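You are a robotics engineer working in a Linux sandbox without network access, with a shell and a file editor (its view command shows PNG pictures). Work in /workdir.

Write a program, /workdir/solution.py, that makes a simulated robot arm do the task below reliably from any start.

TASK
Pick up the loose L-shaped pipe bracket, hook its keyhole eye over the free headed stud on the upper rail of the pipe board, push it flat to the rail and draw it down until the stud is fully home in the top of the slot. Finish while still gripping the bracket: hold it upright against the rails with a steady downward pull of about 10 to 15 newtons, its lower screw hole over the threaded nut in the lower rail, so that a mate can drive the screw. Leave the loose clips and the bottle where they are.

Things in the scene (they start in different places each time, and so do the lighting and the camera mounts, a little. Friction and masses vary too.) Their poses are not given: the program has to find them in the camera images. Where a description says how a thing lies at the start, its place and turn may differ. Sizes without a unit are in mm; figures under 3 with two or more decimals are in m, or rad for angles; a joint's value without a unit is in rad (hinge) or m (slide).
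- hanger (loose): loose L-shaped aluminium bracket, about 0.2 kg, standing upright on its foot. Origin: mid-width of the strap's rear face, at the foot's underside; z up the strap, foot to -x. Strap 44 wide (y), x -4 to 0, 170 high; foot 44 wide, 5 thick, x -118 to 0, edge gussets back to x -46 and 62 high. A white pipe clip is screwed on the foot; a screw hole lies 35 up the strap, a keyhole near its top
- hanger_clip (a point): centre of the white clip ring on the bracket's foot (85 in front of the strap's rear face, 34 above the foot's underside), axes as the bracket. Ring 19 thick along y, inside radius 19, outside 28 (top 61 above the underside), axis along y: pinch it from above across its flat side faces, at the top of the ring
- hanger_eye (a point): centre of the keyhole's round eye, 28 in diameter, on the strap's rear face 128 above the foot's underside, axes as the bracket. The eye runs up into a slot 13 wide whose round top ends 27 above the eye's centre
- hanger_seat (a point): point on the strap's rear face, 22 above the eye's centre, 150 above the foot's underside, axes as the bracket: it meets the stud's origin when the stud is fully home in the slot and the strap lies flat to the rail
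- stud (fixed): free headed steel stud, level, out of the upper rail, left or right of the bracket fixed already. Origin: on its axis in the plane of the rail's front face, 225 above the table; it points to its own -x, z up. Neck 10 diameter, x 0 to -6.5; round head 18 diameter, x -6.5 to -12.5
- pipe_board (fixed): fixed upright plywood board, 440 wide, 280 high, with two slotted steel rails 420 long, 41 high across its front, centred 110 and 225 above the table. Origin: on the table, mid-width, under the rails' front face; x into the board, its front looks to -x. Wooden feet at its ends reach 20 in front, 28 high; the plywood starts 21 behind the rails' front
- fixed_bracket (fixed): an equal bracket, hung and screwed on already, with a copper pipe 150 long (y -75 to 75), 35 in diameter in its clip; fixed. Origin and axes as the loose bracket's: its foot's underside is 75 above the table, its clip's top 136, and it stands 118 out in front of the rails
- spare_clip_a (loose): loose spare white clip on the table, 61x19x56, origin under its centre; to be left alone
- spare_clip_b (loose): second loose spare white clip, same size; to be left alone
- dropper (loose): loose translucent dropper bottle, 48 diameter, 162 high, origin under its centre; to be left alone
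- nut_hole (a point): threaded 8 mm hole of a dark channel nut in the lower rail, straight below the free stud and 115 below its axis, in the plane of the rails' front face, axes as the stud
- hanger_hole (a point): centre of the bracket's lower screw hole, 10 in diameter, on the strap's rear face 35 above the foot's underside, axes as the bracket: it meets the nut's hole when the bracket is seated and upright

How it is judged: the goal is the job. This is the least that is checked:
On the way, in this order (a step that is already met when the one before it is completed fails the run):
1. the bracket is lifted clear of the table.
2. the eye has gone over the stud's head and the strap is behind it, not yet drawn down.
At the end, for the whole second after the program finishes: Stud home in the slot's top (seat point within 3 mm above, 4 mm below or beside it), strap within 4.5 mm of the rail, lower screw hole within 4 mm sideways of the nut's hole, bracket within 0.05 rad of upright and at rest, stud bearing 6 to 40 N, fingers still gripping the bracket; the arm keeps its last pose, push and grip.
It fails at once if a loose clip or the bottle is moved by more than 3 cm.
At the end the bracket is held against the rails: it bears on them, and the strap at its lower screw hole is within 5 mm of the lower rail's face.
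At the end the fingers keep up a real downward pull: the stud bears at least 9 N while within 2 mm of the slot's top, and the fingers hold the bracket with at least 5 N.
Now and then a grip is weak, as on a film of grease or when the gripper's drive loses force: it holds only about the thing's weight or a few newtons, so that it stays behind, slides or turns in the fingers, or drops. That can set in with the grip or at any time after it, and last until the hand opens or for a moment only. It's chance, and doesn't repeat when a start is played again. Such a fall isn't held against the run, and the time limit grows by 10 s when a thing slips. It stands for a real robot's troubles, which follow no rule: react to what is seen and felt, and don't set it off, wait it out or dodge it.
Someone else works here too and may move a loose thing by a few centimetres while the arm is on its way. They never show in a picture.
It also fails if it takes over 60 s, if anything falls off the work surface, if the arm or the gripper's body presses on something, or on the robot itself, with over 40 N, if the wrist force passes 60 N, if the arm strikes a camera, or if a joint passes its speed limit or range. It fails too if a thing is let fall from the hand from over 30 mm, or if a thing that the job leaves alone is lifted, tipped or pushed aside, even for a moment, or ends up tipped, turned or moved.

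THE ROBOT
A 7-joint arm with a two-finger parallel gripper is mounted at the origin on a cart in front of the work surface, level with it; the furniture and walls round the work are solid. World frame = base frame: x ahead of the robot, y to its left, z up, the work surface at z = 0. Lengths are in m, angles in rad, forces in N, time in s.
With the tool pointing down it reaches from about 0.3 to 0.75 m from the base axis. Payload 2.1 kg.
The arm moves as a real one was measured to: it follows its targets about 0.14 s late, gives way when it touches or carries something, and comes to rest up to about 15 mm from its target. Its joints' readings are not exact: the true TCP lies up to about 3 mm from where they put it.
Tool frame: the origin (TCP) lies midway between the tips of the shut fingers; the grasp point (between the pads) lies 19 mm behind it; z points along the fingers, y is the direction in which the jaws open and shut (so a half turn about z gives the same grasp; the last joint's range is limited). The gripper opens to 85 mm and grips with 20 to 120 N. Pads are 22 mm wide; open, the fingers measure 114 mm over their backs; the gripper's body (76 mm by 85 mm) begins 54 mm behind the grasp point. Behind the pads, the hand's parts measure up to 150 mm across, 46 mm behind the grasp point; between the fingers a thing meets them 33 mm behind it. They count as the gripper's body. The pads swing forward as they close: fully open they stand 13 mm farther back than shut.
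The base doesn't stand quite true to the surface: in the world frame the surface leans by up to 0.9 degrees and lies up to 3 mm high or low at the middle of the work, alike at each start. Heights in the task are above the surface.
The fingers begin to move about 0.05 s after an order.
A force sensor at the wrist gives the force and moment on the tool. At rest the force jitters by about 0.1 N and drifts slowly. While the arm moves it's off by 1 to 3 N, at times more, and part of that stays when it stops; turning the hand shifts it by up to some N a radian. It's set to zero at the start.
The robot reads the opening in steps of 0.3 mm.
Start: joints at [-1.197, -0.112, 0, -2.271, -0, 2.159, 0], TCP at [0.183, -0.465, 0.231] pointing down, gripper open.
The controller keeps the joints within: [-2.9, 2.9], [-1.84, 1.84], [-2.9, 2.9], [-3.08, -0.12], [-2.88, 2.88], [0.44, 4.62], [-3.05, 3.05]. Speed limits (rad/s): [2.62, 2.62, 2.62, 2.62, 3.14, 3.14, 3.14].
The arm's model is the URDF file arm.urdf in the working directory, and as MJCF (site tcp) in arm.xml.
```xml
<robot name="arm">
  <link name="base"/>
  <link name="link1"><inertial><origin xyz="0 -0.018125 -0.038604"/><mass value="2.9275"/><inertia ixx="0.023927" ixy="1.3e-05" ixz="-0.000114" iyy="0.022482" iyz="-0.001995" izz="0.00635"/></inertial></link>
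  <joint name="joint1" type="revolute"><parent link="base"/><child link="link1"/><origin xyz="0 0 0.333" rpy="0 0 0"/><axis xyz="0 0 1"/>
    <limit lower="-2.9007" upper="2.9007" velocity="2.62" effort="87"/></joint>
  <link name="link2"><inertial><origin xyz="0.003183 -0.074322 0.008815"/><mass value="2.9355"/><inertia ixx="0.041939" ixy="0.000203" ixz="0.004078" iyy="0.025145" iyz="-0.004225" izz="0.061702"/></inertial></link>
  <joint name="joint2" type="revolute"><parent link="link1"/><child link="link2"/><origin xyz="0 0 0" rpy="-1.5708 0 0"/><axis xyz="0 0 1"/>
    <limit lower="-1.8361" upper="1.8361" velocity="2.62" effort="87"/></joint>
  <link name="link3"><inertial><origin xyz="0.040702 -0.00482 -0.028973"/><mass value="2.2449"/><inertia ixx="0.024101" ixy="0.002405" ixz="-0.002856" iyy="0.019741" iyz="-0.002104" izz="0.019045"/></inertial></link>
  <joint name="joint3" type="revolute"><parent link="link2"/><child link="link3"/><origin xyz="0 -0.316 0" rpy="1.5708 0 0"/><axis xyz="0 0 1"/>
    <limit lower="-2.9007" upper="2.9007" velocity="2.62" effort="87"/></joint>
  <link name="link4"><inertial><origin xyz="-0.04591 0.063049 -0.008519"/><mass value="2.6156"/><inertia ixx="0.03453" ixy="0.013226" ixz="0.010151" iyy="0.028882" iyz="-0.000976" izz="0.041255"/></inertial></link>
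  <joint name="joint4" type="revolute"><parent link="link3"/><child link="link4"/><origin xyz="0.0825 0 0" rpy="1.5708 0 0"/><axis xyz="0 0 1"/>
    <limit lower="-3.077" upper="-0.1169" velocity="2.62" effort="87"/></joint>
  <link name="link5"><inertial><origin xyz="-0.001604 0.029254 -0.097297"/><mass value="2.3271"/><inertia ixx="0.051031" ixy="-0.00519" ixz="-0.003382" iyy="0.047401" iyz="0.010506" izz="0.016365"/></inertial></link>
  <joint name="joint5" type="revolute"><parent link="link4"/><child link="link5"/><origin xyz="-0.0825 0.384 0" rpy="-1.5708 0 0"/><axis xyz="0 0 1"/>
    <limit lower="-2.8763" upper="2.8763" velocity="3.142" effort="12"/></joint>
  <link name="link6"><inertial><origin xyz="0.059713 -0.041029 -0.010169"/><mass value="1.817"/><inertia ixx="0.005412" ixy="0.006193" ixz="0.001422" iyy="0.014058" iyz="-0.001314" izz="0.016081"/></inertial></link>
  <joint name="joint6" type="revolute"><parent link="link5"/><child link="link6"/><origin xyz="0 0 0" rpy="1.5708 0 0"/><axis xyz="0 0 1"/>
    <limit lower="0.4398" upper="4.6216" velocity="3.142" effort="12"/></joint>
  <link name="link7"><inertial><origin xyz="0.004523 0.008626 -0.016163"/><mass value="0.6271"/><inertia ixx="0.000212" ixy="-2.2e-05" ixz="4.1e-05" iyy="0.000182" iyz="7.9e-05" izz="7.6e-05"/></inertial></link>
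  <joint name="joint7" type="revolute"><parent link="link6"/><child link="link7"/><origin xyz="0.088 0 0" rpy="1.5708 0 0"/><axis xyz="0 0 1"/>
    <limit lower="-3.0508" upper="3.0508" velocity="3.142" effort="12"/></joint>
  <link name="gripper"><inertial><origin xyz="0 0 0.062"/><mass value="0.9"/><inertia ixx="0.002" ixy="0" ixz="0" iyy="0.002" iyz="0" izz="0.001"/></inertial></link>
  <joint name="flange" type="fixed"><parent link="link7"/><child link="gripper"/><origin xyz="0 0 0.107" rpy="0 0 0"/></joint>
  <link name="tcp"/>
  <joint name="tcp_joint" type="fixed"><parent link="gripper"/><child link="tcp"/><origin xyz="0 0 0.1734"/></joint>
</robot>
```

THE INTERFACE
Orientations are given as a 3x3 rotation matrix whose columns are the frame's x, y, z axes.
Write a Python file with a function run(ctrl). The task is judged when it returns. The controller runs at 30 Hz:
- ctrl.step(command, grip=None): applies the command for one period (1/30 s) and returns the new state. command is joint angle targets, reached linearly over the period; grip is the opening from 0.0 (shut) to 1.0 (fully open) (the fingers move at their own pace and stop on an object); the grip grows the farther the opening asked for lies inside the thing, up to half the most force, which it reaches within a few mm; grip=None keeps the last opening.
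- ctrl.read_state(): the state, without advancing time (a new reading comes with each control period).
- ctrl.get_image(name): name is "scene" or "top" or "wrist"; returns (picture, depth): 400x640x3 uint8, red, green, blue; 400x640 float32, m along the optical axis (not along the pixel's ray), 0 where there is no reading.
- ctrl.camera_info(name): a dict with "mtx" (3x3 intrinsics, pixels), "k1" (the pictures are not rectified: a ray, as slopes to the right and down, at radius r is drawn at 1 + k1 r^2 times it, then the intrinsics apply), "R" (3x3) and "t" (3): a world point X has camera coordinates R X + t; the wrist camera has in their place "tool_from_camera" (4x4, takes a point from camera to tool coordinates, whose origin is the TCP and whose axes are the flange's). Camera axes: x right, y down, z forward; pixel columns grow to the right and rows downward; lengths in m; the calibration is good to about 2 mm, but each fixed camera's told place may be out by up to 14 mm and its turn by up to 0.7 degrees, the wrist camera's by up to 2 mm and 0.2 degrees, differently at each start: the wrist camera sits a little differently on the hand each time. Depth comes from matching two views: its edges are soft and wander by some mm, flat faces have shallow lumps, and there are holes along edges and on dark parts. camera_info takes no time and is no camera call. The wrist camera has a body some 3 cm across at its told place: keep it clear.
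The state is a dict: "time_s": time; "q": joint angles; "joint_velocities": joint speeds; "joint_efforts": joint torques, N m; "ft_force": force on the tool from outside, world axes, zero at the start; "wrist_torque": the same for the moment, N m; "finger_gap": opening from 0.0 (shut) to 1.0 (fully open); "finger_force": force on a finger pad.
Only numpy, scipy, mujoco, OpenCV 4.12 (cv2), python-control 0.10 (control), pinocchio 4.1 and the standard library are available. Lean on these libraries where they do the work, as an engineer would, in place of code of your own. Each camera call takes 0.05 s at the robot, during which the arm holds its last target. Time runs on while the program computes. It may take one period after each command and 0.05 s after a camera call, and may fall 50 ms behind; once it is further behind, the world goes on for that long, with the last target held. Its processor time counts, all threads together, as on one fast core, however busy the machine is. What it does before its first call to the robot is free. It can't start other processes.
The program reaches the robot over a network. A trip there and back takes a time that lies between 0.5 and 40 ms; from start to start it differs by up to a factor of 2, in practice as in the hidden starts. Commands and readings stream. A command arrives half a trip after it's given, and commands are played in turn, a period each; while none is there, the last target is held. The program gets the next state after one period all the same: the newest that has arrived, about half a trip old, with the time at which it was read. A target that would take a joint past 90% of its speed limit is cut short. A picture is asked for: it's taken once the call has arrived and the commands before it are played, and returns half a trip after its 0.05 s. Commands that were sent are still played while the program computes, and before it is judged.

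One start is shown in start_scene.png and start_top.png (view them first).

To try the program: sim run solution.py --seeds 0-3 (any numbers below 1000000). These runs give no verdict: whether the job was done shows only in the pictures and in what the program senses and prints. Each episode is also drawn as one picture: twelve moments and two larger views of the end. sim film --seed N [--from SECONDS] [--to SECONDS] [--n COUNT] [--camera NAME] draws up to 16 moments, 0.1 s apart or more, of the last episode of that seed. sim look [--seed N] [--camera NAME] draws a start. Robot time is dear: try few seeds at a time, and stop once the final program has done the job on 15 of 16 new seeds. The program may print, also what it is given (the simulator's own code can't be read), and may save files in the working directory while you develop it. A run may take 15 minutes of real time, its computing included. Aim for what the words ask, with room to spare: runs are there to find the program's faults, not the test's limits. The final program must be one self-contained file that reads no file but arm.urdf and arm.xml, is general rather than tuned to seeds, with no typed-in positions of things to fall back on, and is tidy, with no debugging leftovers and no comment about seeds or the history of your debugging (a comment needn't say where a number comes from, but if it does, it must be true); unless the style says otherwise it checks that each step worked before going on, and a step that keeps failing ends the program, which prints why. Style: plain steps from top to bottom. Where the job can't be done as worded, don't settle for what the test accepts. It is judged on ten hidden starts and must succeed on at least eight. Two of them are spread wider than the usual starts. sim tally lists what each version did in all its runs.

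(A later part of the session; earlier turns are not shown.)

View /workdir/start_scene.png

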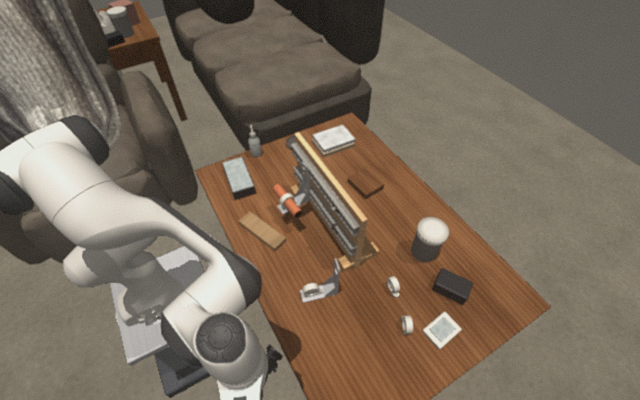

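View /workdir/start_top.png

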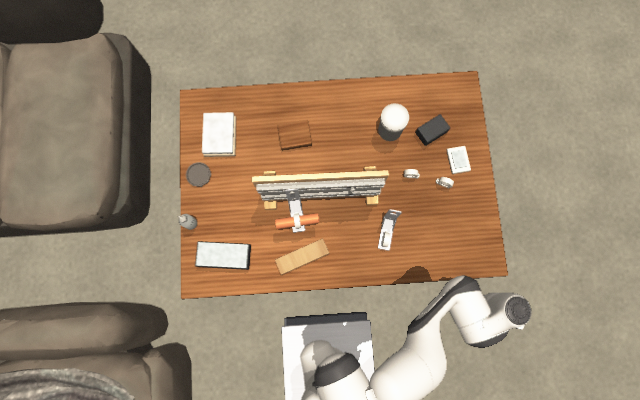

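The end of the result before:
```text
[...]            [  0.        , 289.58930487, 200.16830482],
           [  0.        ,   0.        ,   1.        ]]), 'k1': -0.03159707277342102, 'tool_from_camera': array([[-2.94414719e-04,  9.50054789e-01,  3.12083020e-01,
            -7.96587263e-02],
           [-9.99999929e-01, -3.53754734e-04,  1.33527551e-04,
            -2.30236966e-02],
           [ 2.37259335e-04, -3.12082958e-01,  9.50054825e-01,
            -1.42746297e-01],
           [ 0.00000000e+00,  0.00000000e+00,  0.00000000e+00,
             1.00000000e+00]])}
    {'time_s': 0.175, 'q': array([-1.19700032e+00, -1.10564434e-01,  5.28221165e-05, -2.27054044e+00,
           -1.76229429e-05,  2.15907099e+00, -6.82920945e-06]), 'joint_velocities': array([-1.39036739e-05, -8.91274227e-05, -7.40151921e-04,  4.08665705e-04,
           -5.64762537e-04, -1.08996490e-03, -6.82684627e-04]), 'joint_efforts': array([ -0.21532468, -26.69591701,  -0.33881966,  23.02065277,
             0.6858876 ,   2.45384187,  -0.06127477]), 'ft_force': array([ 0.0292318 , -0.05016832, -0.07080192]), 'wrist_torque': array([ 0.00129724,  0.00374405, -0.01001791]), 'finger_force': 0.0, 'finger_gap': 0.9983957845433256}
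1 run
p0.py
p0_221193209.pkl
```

```bash
cd /workdir; cat > dev/v0.py <<'E'
import pickle,glob,numpy as np,cv2
d=pickle.load(open(glob.glob('dev/p0_*.pkl')[0],'rb'))
def cloud(dep,info):
    K=info['mtx'];v,u=np.mgrid[:400,:640]
    x=(u-K[0,2])/K[0,0];y=(v-K[1,2])/K[1,1];xd,yd=x,y
    for _ in range(5):
        s=1+info['k1']*(x*x+y*y);x=xd/s;y=yd/s
    return np.stack([x*dep,y*dep,dep],-1)
out=[]
for n,roi in (('top',(slice(100,300),slice(200,520))),('scene',(slice(110,310),slice(160,480)))):
    (im,dep),info=d[n]
    P=(cloud(dep,info)-info['t'])@info['R']
    h=cv2.applyColorMap(np.clip((P[...,2]+.02)/.32*255,0,255).astype('u1'),cv2.COLORMAP_TURBO);h[dep==0]=0
    out.append(np.hstack([cv2.resize(a[roi],None,fx=3,fy=3,interpolation=cv2.INTER_NEAREST) for a in (im[...,::-1],h)]))
cv2.imwrite('m.png',np.vstack(out))
E
python3 dev/v0.py
```

View /workdir/m.png

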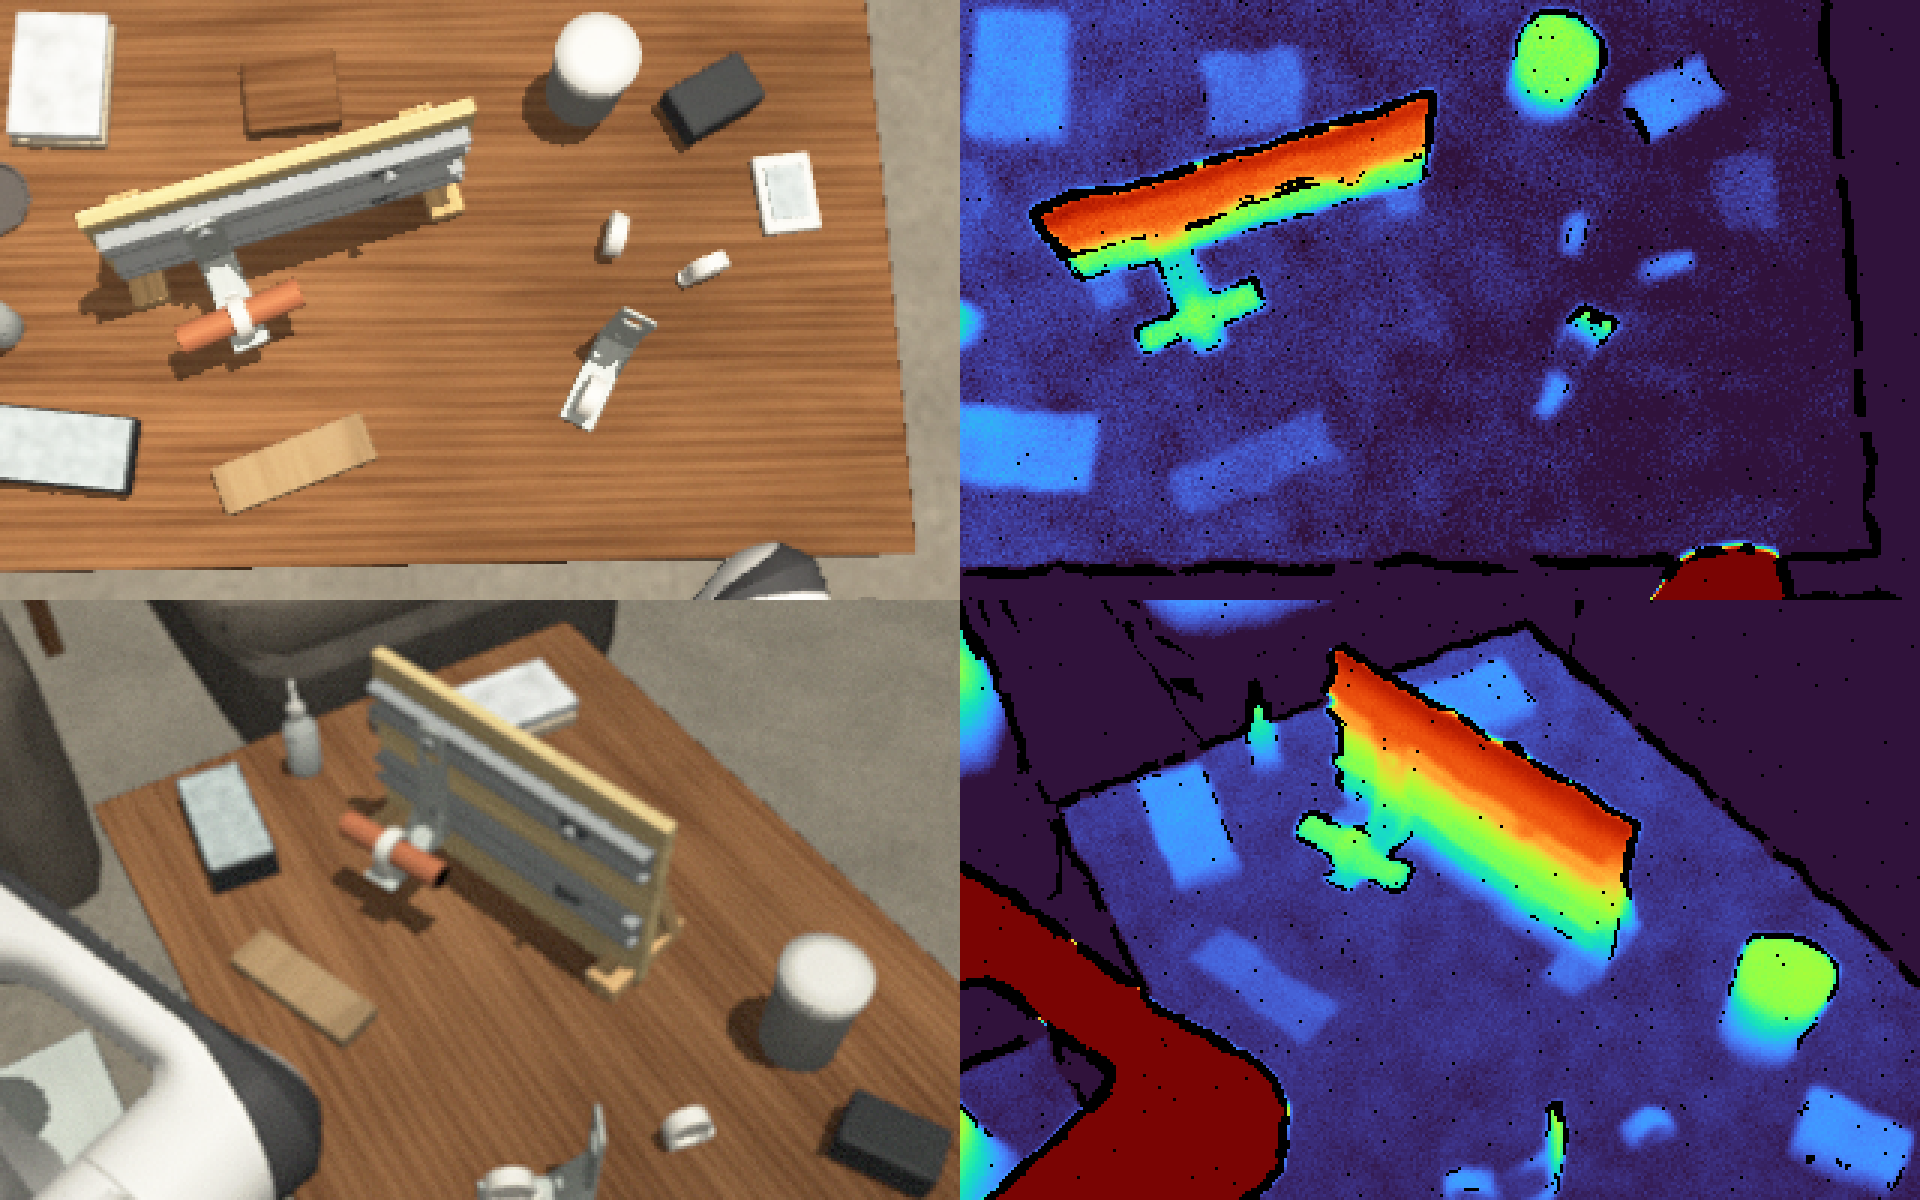

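```bash
cd /workdir; cat > dev/base.py <<'E'
import pickle,time
import cv2, mujoco, numpy as np
from scipy.spatial.transform import Rotation as Rot
DT=1/30
M=mujoco.MjModel.from_xml_path('arm.xml'); D=mujoco.MjData(M)
def pose(R=np.eye(3),p=(0,0,0)):
    T=np.eye(4);T[:3,:3]=R;T[:3,3]=p;return T
def rot(*v): return Rot.from_rotvec(v).as_matrix()
def fk(q):
    D.qpos[:]=q;mujoco.mj_kinematics(M,D);return pose(D.site_xmat[0].reshape(3,3),D.site_xpos[0])
def jac(q):
    fk(q);mujoco.mj_comPos(M,D);J=np.zeros((6,7));mujoco.mj_jacSite(M,D,J[:3],J[3:],0);return J
def err(A,B): return np.r_[A[:3,3]-B[:3,3],Rot.from_matrix(A[:3,:3]@B[:3,:3].T).as_rotvec()]
def ik(T,q,n=3):
    q=q.copy()
    for _ in range(n):
        J=jac(q);e=err(T,fk(q));Ji=J.T@np.linalg.inv(J@J.T+1e-5*np.eye(6))
        z=np.zeros(7);z[2]=-0.05*q[2]
        q+=Ji@e+z-Ji@(J@z)
    return q
def cloud(dep,info):
    K=info['mtx'];v,u=np.mgrid[:400,:640]
    x=(u-K[0,2])/K[0,0];y=(v-K[1,2])/K[1,1];xd,yd=x,y
    for _ in range(5):
        s=1+info['k1']*(x*x+y*y);x=xd/s;y=yd/s
    return np.stack([x*dep,y*dep,dep],-1)
def coarse(dep,info):
    P=(cloud(dep,info)-info['t'])@info['R']
    ok=(dep>0)&(P[...,0]>.28)&(P[...,0]<.95)&(abs(P[...,1])<.55)
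    Q=P[ok&(abs(P[...,2])<.05)][::7];A=np.c_[Q[:,:2],np.ones(len(Q))];k=np.ones(len(Q),bool)
    for t in (.02,.01,.006,.006):
        c=np.linalg.lstsq(A[k],Q[k,2],rcond=None)[0];k=abs(A@c-Q[:,2])<t
    H=P[...,2]-P[...,0]*c[0]-P[...,1]*c[1]-c[2]
    n,L,st,_=cv2.connectedComponentsWithStats((ok&(H>.235)&(H<.30)).astype('u1'))
    B=P[L==1+np.argmax(st[1:,4])][:,:2];m=B.mean(0);y=np.linalg.svd(B-m,full_matrices=False)[2][0];y*=np.sign(y[1]);x=np.array([y[1],-y[0]])
    o=m-x*.018
    u=(P[...,:2]-o)@x;v=(P[...,:2]-o)@y
    pipe=ok&(u<-.055)&(u>-.12)&(abs(v)<.24)&(H>.10)&(H<.15)
    n,L,st,_=cv2.connectedComponentsWithStats(pipe.astype('u1'));pv=np.median(v[L==1+np.argmax(st[1:,4])])
    tall=ok&(H>.08)&(H<.2)&~((abs(v)<.24)&(abs(u)<.06))&~((abs(v-pv)<.09)&(u>-.13)&(u<0))
    n,L,st,_=cv2.connectedComponentsWithStats(tall.astype('u1'));best=(0,)
    low=P[ok&(H>.025)&(H<.07)][:,:2]
    for i in range(1,n):
        if not 10<st[i,4]<250: continue
        s=P[L==i][:,:2].mean(0);r=np.linalg.norm(low-s,axis=1);N=low[(r>.055)&(r<.11)&(low[:,0]<s[0])]
        if len(N)>15 and s[1]<0 and len(N)>best[0] and s[0]<.7: best=(len(N),s,N.mean(0))
    print('table',c,'board',o,np.arctan2(x[1],x[0]),'pipe',pv,'bracket',best)
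    return o,np.arctan2(x[1],x[0]),pv,best[1],best[2]
DOWN=np.diag([1.,-1,-1])
class Arm:
    def __init__(s,c):
        s.c=c;s.st=c.read_state();s.q=np.array(s.st['q']);s.T=fk(s.q);s.b=np.zeros(7);s.hist=[s.q]*5;s.log=[];s.pics=[];s.g=1.
    def step(s,T,ki=0.):
        s.T=T;s.q=ik(T,s.q,2);s.hist=s.hist[1:]+[s.q]
        s.b+=ki*DT*(s.hist[0]-s.st['q'])
        s.st=s.c.step(s.q+s.b,s.g);s.log.append(dict(s.st,qd=s.q,b=s.b.copy()))
    def move(s,T,t,ki=0):
        A=s.T;e=err(T,A);n=int(t/DT)
        for i in range(1,n+1):
            u=i/n;u=u**3*(10-15*u+6*u*u);s.step(pose(rot(*(e[3:]*u))@A[:3,:3],A[:3,3]+u*e[:3]),ki)
    def hold(s,t,ki=0):
        for _ in range(int(t/DT)): s.step(s.T,ki)
        print('t %.1f err'%s.st['time_s'],np.round(err(fk(s.st['q']),s.T)*1e3,1),'F',s.st['ft_force'].round(1))
    def pic(s,tag,n='wrist'):
        im,dep=s.c.get_image(n);s.st=s.c.read_state();s.pics.append(dict(tag=tag,im=im,dep=dep,info=s.c.camera_info(n),st=s.st,T=fk(s.st['q'])));return im,dep
    def save(s,n): pickle.dump((s.log,s.pics),open('/workdir/dev/%s_%d.pkl'%(n,time.time()%1e6),'wb'))
E
cat dev/base.py > dev/p1.py; cat >> dev/p1.py <<'E'
def run(ctrl):
    a=Arm(ctrl);im,dep=a.pic('top','top');a.pic('scene','scene')
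    o,yaw,pv,s,c=coarse(dep,ctrl.camera_info('top'))
    B=pose(rot(0,0,yaw),[*o,0]);d=(s-c)/np.linalg.norm(s-c);H=pose(rot(0,0,np.arctan2(d[1],d[0])),[*(c+.085*d),0])
    a.move(pose(a.T[:3,:3],[.25,-.43,.33]),1)
    a.move(H@pose(DOWN,[-.10,0,.27]),1.5);a.hold(.5);a.hold(1,3);a.pic('h0')
    y=-np.sign(pv)*.09
    a.move(B@pose(rot(0,-.45,0)@DOWN,[-.10,y,.29]),2);a.hold(.5);a.hold(1,3);a.pic('b0')
    a.move(B@pose(rot(0,-.6,0)@DOWN,[-.07,y,.25]),1);a.hold(.5);a.hold(1,3);a.pic('b1')
    a.move(B@pose(DOWN,[-.11,y,.25]),1);a.hold(.5);a.hold(1,3);a.pic('b2')
    a.move(B@pose(DOWN,[-.13,y,.14]),1,3);a.hold(1,3);a.pic('b3')
    a.move(B@pose(DOWN,[-.11,y,.14]),2,3);a.hold(1,3)
    a.move(B@pose(DOWN,[-.11,y+.005,.14]),.3,3);a.hold(1.5,3)
    a.move(B@pose(DOWN,[-.13,y,.27]),1)
    a.move(H@pose(DOWN,[-.12,0,.24]),1.5);a.hold(.5);a.pic('h1')
    a.move(H@pose(DOWN,[-.10,0,.16]),1,2);a.hold(.5,2);a.pic('h2')
    a.move(H@pose(DOWN,[-.09,0,.10]),1,2);a.hold(.5,2);a.pic('h3')
    a.save('p1')
E
sim run dev/p1.py --seeds 1; sim run dev/p1.py --seeds 5
cat > dev/show.py <<'E'
import pickle,sys,numpy as np,cv2
log,pics=pickle.load(open(sys.argv[1],'rb'));out=[]
for p in pics:
    if p['tag'] not in sys.argv[2:]: continue
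    h=cv2.applyColorMap(np.clip((p['dep']-.1)/.45*255,0,255).astype('u1'),cv2.COLORMAP_TURBO);h[p['dep']==0]=0
    out.append(np.hstack([p['im'][...,::-1],h]))
cv2.imwrite('m.png',np.vstack(out))
E
ls dev
```

```text
seed 1: ran (27.25 s)
  peaks (forces smoothed over 0.04 s; joint_speed as a share of its limit): {'wrist_N': 1.44, 'joint_speed': 0.46}
  printed:
    table [ 0.00471632  0.01922583 -0.01257312] board [0.65287153 0.08416556] 0.27794209496299255 pipe 0.08739846447392505 bracket (99, array([ 0.52658132, -0.31029489]), array([ 0.45449733, -0.26728181]))
    t 3.1 err [ -5.6   2.4  -3.3  -0.4   9.8 -11.5] F [0.2 0.5 0. ]
    t 4.1 err [ 0.8  0.2 -0.5  3.  -0.6  0. ] F [ 0.2  0.9 -0.2]
    t 6.7 err [  4.9  -3.4   3.6 -14.1   5.6   5.6] F [-0.3  0.8 -0. ]
    t 7.7 err [ 2.7 -0.5 -3.  -0.2  2.3 -0.7] F [-0.1  0.3  0.4]
    t 9.2 err [-7.2 -1.3  1.3 -0.2 -0.8 -3. ] F [0.  0.8 0.4]
    t 10.2 err [ 1.3  1.7 -1.1  0.4  0.2  1.4] F [0.3 0.5 0.2]
    t 11.8 err [  8.3   8.9  -4.6  48.9 -22.1  25. ] F [ 0.3  0.6 -0.2]
    t 12.8 err [ 2.4 -0.6  0.1 -0.9  1.8 -1.9] F [0.2 0.9 0.3]
    t 14.9 err [ 0.9 -1.8  0.8 -2.3 -1.1 -0.2] F [0.4 1.  0.2]
    t 17.9 err [ 2.4  0.4 -1.4  0.5  1.5 -0.5] F [0.1 1.  0.1]
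    t 19.8 err [-1.5 -0.2  0.5 -0.8  3.5 -1.1] F [ 0.5  0.2 -0. ]
    t 22.8 err [-0.2  4.5 -1.9 15.6  7.   3.4] F [0.4 0.6 0.3]
    t 24.3 err [ 4.8 -2.8 -5.1 -6.8 -9.7 -2.4] F [0.3 0.  0.3]
    t 25.9 err [ 1.6 -0.8 -6.7  0.4  2.2 -2.4] F [ 0.5  0.7 -0.1]
seed 1 drawn, picture: /workdir/pics/film_2_1.png
1 run
seed 5: ran (27.23 s)
  peaks (forces smoothed over 0.04 s; joint_speed as a share of its limit): {'wrist_N': 1.6, 'joint_speed': 0.52}
  printed:
    table [ 0.00461375  0.0088441  -0.01693497] board [ 0.67382583 -0.01561127] 0.001273827354762647 pipe -0.08659787371912439 bracket (82, array([ 0.54544737, -0.26330628]), array([ 0.46470084, -0.2395847 ]))
    t 3.1 err [ -5.6   2.3  -3.3   0.4   8.8 -12.1] F [ 0.1 -0.4 -0.2]
    t 4.1 err [ 1.1  0.7 -0.5  5.4 -1.6 -0.6] F [-0.1 -0.7  0.1]
    t 6.7 err [ 3.5 -0.5  2.7 -4.4  4.4 26.1] F [ 0.1 -0.2 -0.1]
    t 7.7 err [ 1.5  0.2 -1.8  0.7  1.4 -0.8] F [-0.4 -0.5 -0.5]
    t 9.2 err [-3.3  4.9 -1.5  3.7  1.7  6.4] F [-0.1 -0.4  0.2]
    t 10.2 err [-0.6 -0.7  1.3  1.  -3.8 -0.2] F [ 0.1 -0.5 -0.5]
    t 11.8 err [  6.8 -14.   -1.9 -48.2 -27.9 -33.4] F [-0.3 -0.5  0.1]
    t 12.8 err [0.2 0.6 0.  0.8 0.8 2.1] F [-0.1 -0.5  0.2]
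    t 14.9 err [-0.5 -0.1  0.9  1.2 -2.5  4.4] F [-0.1 -0.3  0.3]
    t 17.9 err [ 1.3  0.2 -0.2  0.3  0.6 -5. ] F [-0.2 -0.7  0.2]
    t 19.7 err [ 0.6  1.  -0.2  1.9  0.8  4.7] F [-0.2 -0.3  0.5]
    t 22.7 err [ -1.9   6.9   0.4  12.7  16.9 -15.3] F [-0.  -0.3  0.1]
    t 24.3 err [ 4.7 -3.1 -6.4 -5.6 -6.1  0.2] F [ 0.1 -0.5  0.2]
    t 25.9 err [ 1.5 -1.1 -5.4 -0.2 -1.2  1.8] F [ 0.1 -0.4  0.2]
seed 5 drawn, picture: /workdir/pics/film_3_5.png
1 run
base.py
p0.py
p0_221193209.pkl
p1.py
p1_221291.pkl
p1_221319.pkl
show.py
v0.py
```

```bash
cd /workdir; python3 dev/show.py dev/p1_221291.pkl b0 b1 b2 b3; cp m.png m1.png; python3 dev/show.py dev/p1_221291.pkl h0 h1 h2 h3; python3 -c "import matplotlib"
```

View /workdir/m1.png

View /workdir/m.png

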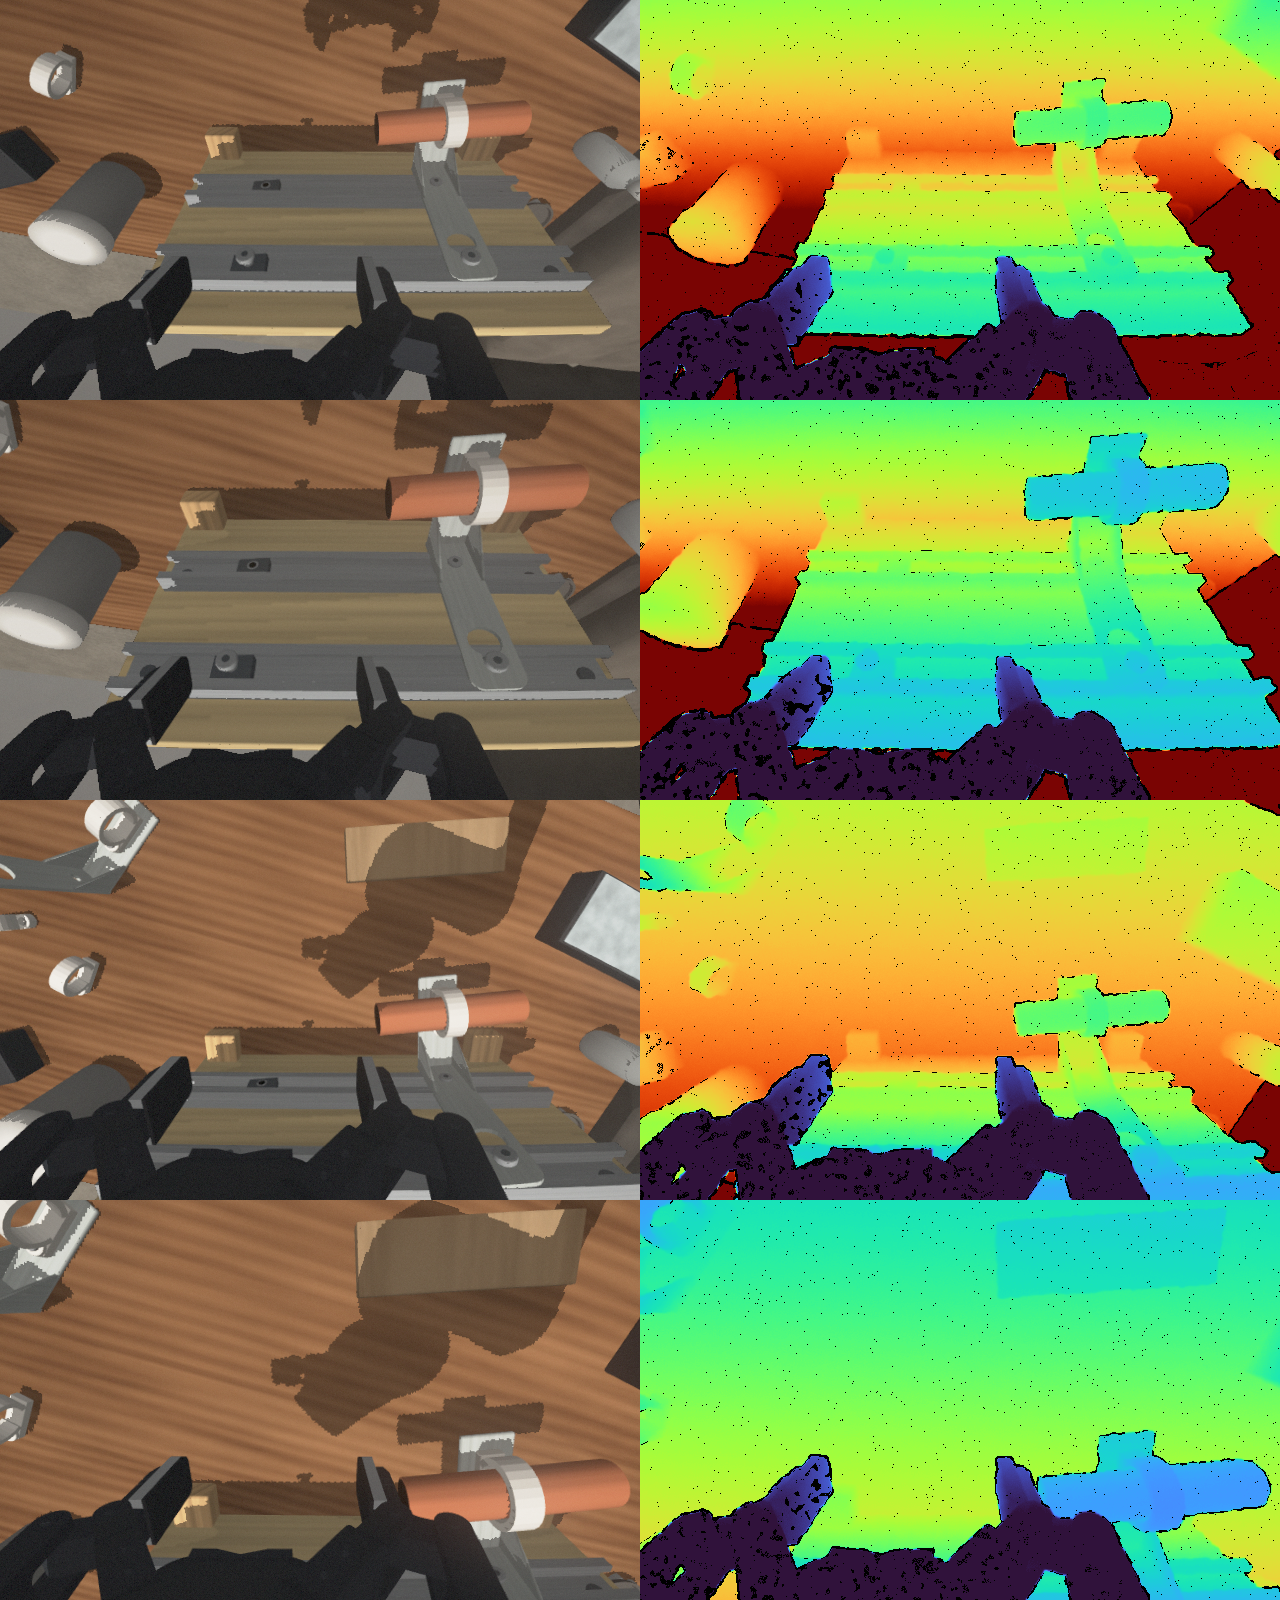

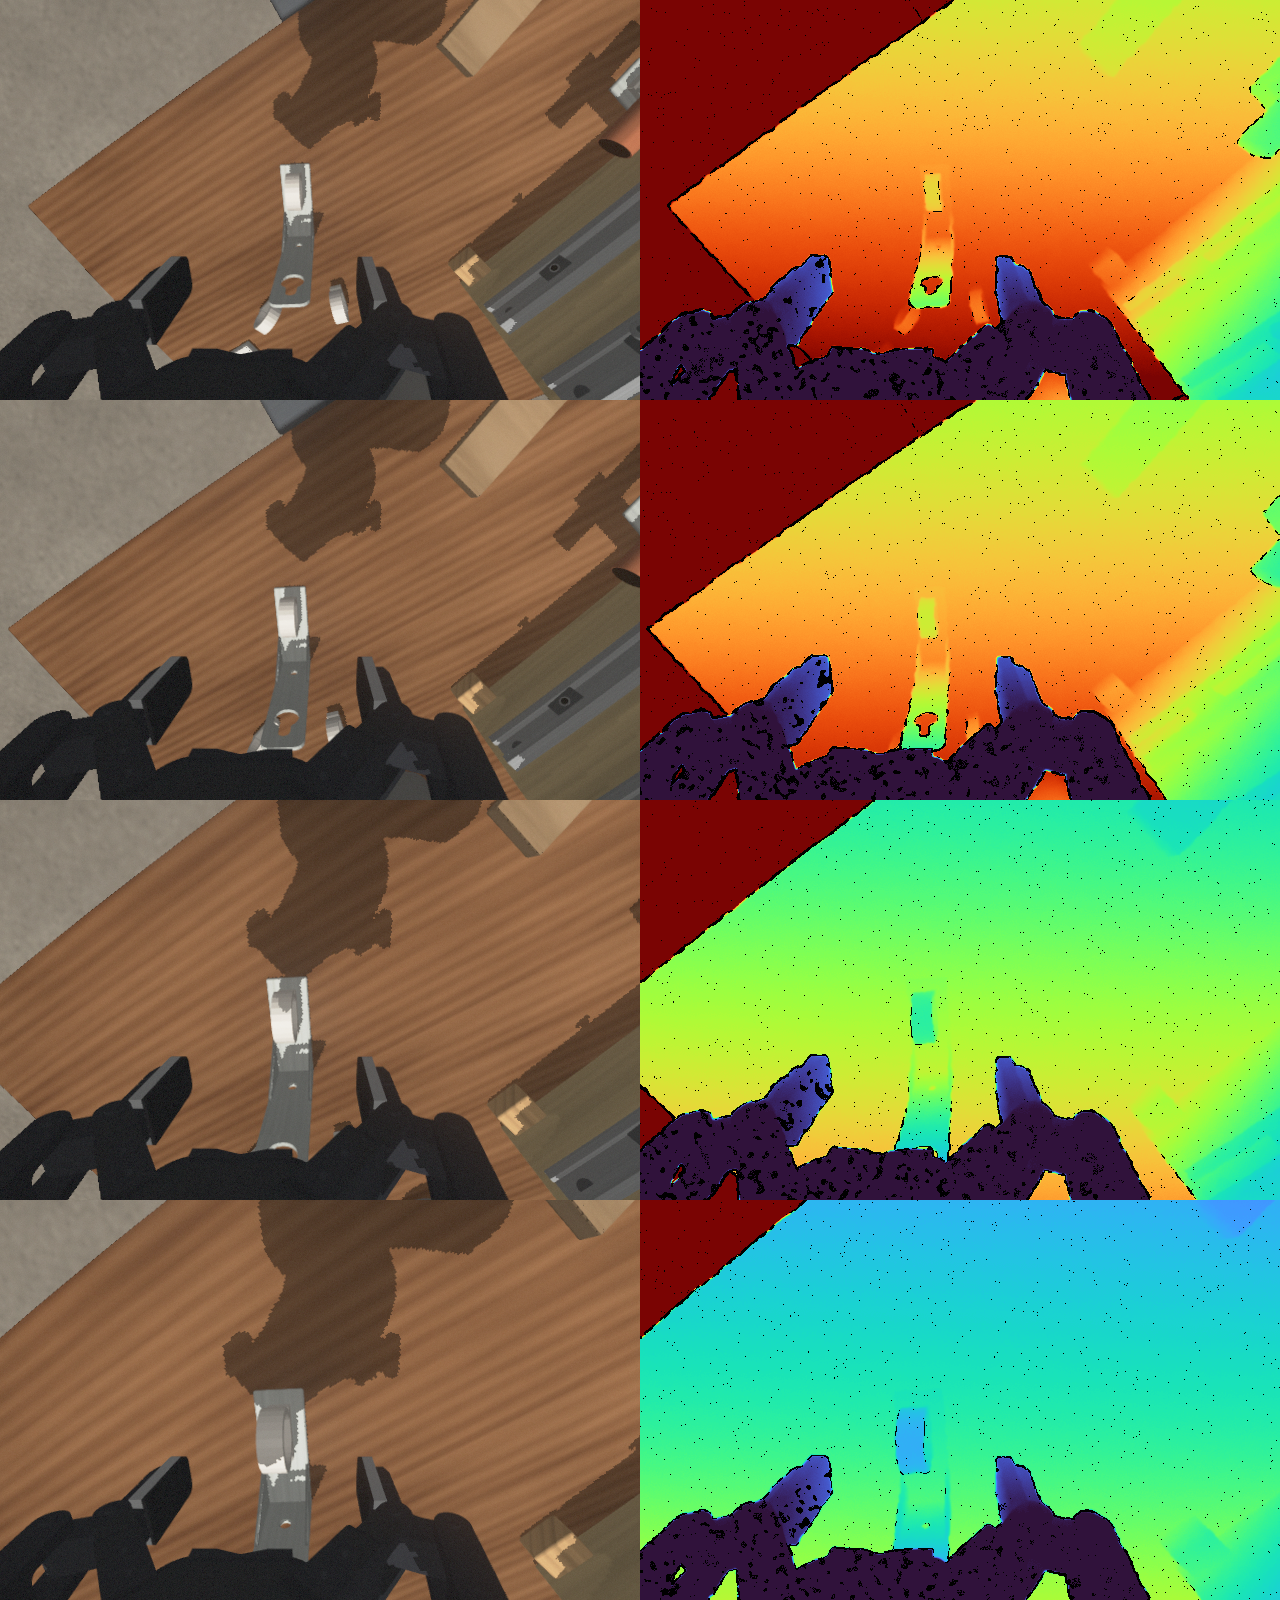

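```bash
cd /workdir; cat > dev/v1.py <<'E'
import sys;sys.path.insert(0,'dev')
from base import *
import matplotlib;matplotlib.use('Agg');import matplotlib.pyplot as plt
fig,ax=plt.subplots(4,3,figsize=(20,16))
for r,(f,o,yaw) in enumerate((('dev/p1_221291.pkl',[.6529,.0842,0],.278),('dev/p1_221319.pkl',[.6738,-.0156,0],.001))):
  log,pics=pickle.load(open(f,'rb'))
  for j,tag in enumerate(('b0','b1')):
    p=[p for p in pics if p['tag']==tag][0];C=np.linalg.inv(pose(rot(0,0,yaw),o))@p['T']@p['info']['tool_from_camera']
    P=cloud(p['dep'],p['info'])@C[:3,:3].T+C[:3,3]
    k=(p['dep']>.17)&(abs(P[...,0])<.04)&(P[...,2]>.05)&(abs(P[...,1])<.25);Q=P[k]*1e3
    ax[2*r+j,0].scatter(Q[:,1],Q[:,2],c=Q[:,0],s=3,cmap='turbo',vmin=-20,vmax=30)
    ax[2*r+j,1].scatter(Q[:,1],Q[:,2],c=p['im'][k]/255,s=4)
    kk=Q[:,1]*(1 if r else -1)>-20
    ax[2*r+j,2].scatter(Q[kk,2],Q[kk,0],c=Q[kk,1],s=.5);ax[2*r+j,2].grid()
plt.tight_layout();plt.savefig('m.png',dpi=90)
log,pics=pickle.load(open('dev/p1_221291.pkl','rb'))
t=np.array([l['time_s'] for l in log]);q=np.array([l['q'] for l in log]);qd=np.array([l['qd'] for l in log]);b=np.array([l['b'] for l in log])
fig,ax=plt.subplots(8,1,figsize=(20,16))
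v=np.gradient(qd,axis=0)*30
for i in range(7):
    ax[i].plot(t[4:],(qd+b)[:-4,i]-q[4:,i],label='cmd(delayed)-q');ax[i].plot(t[4:],qd[:-4,i]-q[4:,i]);ax[i].plot(t,np.sign(v[:,i])*(abs(v[:,i])>.003)*.005,'k:');ax[i].grid();ax[i].set_ylim(-.03,.03)
ax[7].plot(t,[l['ft_force'] for l in log])
plt.tight_layout();plt.savefig('m1.png',dpi=90)
E
python3 dev/v1.py
```

View /workdir/m.png

View /workdir/m1.png

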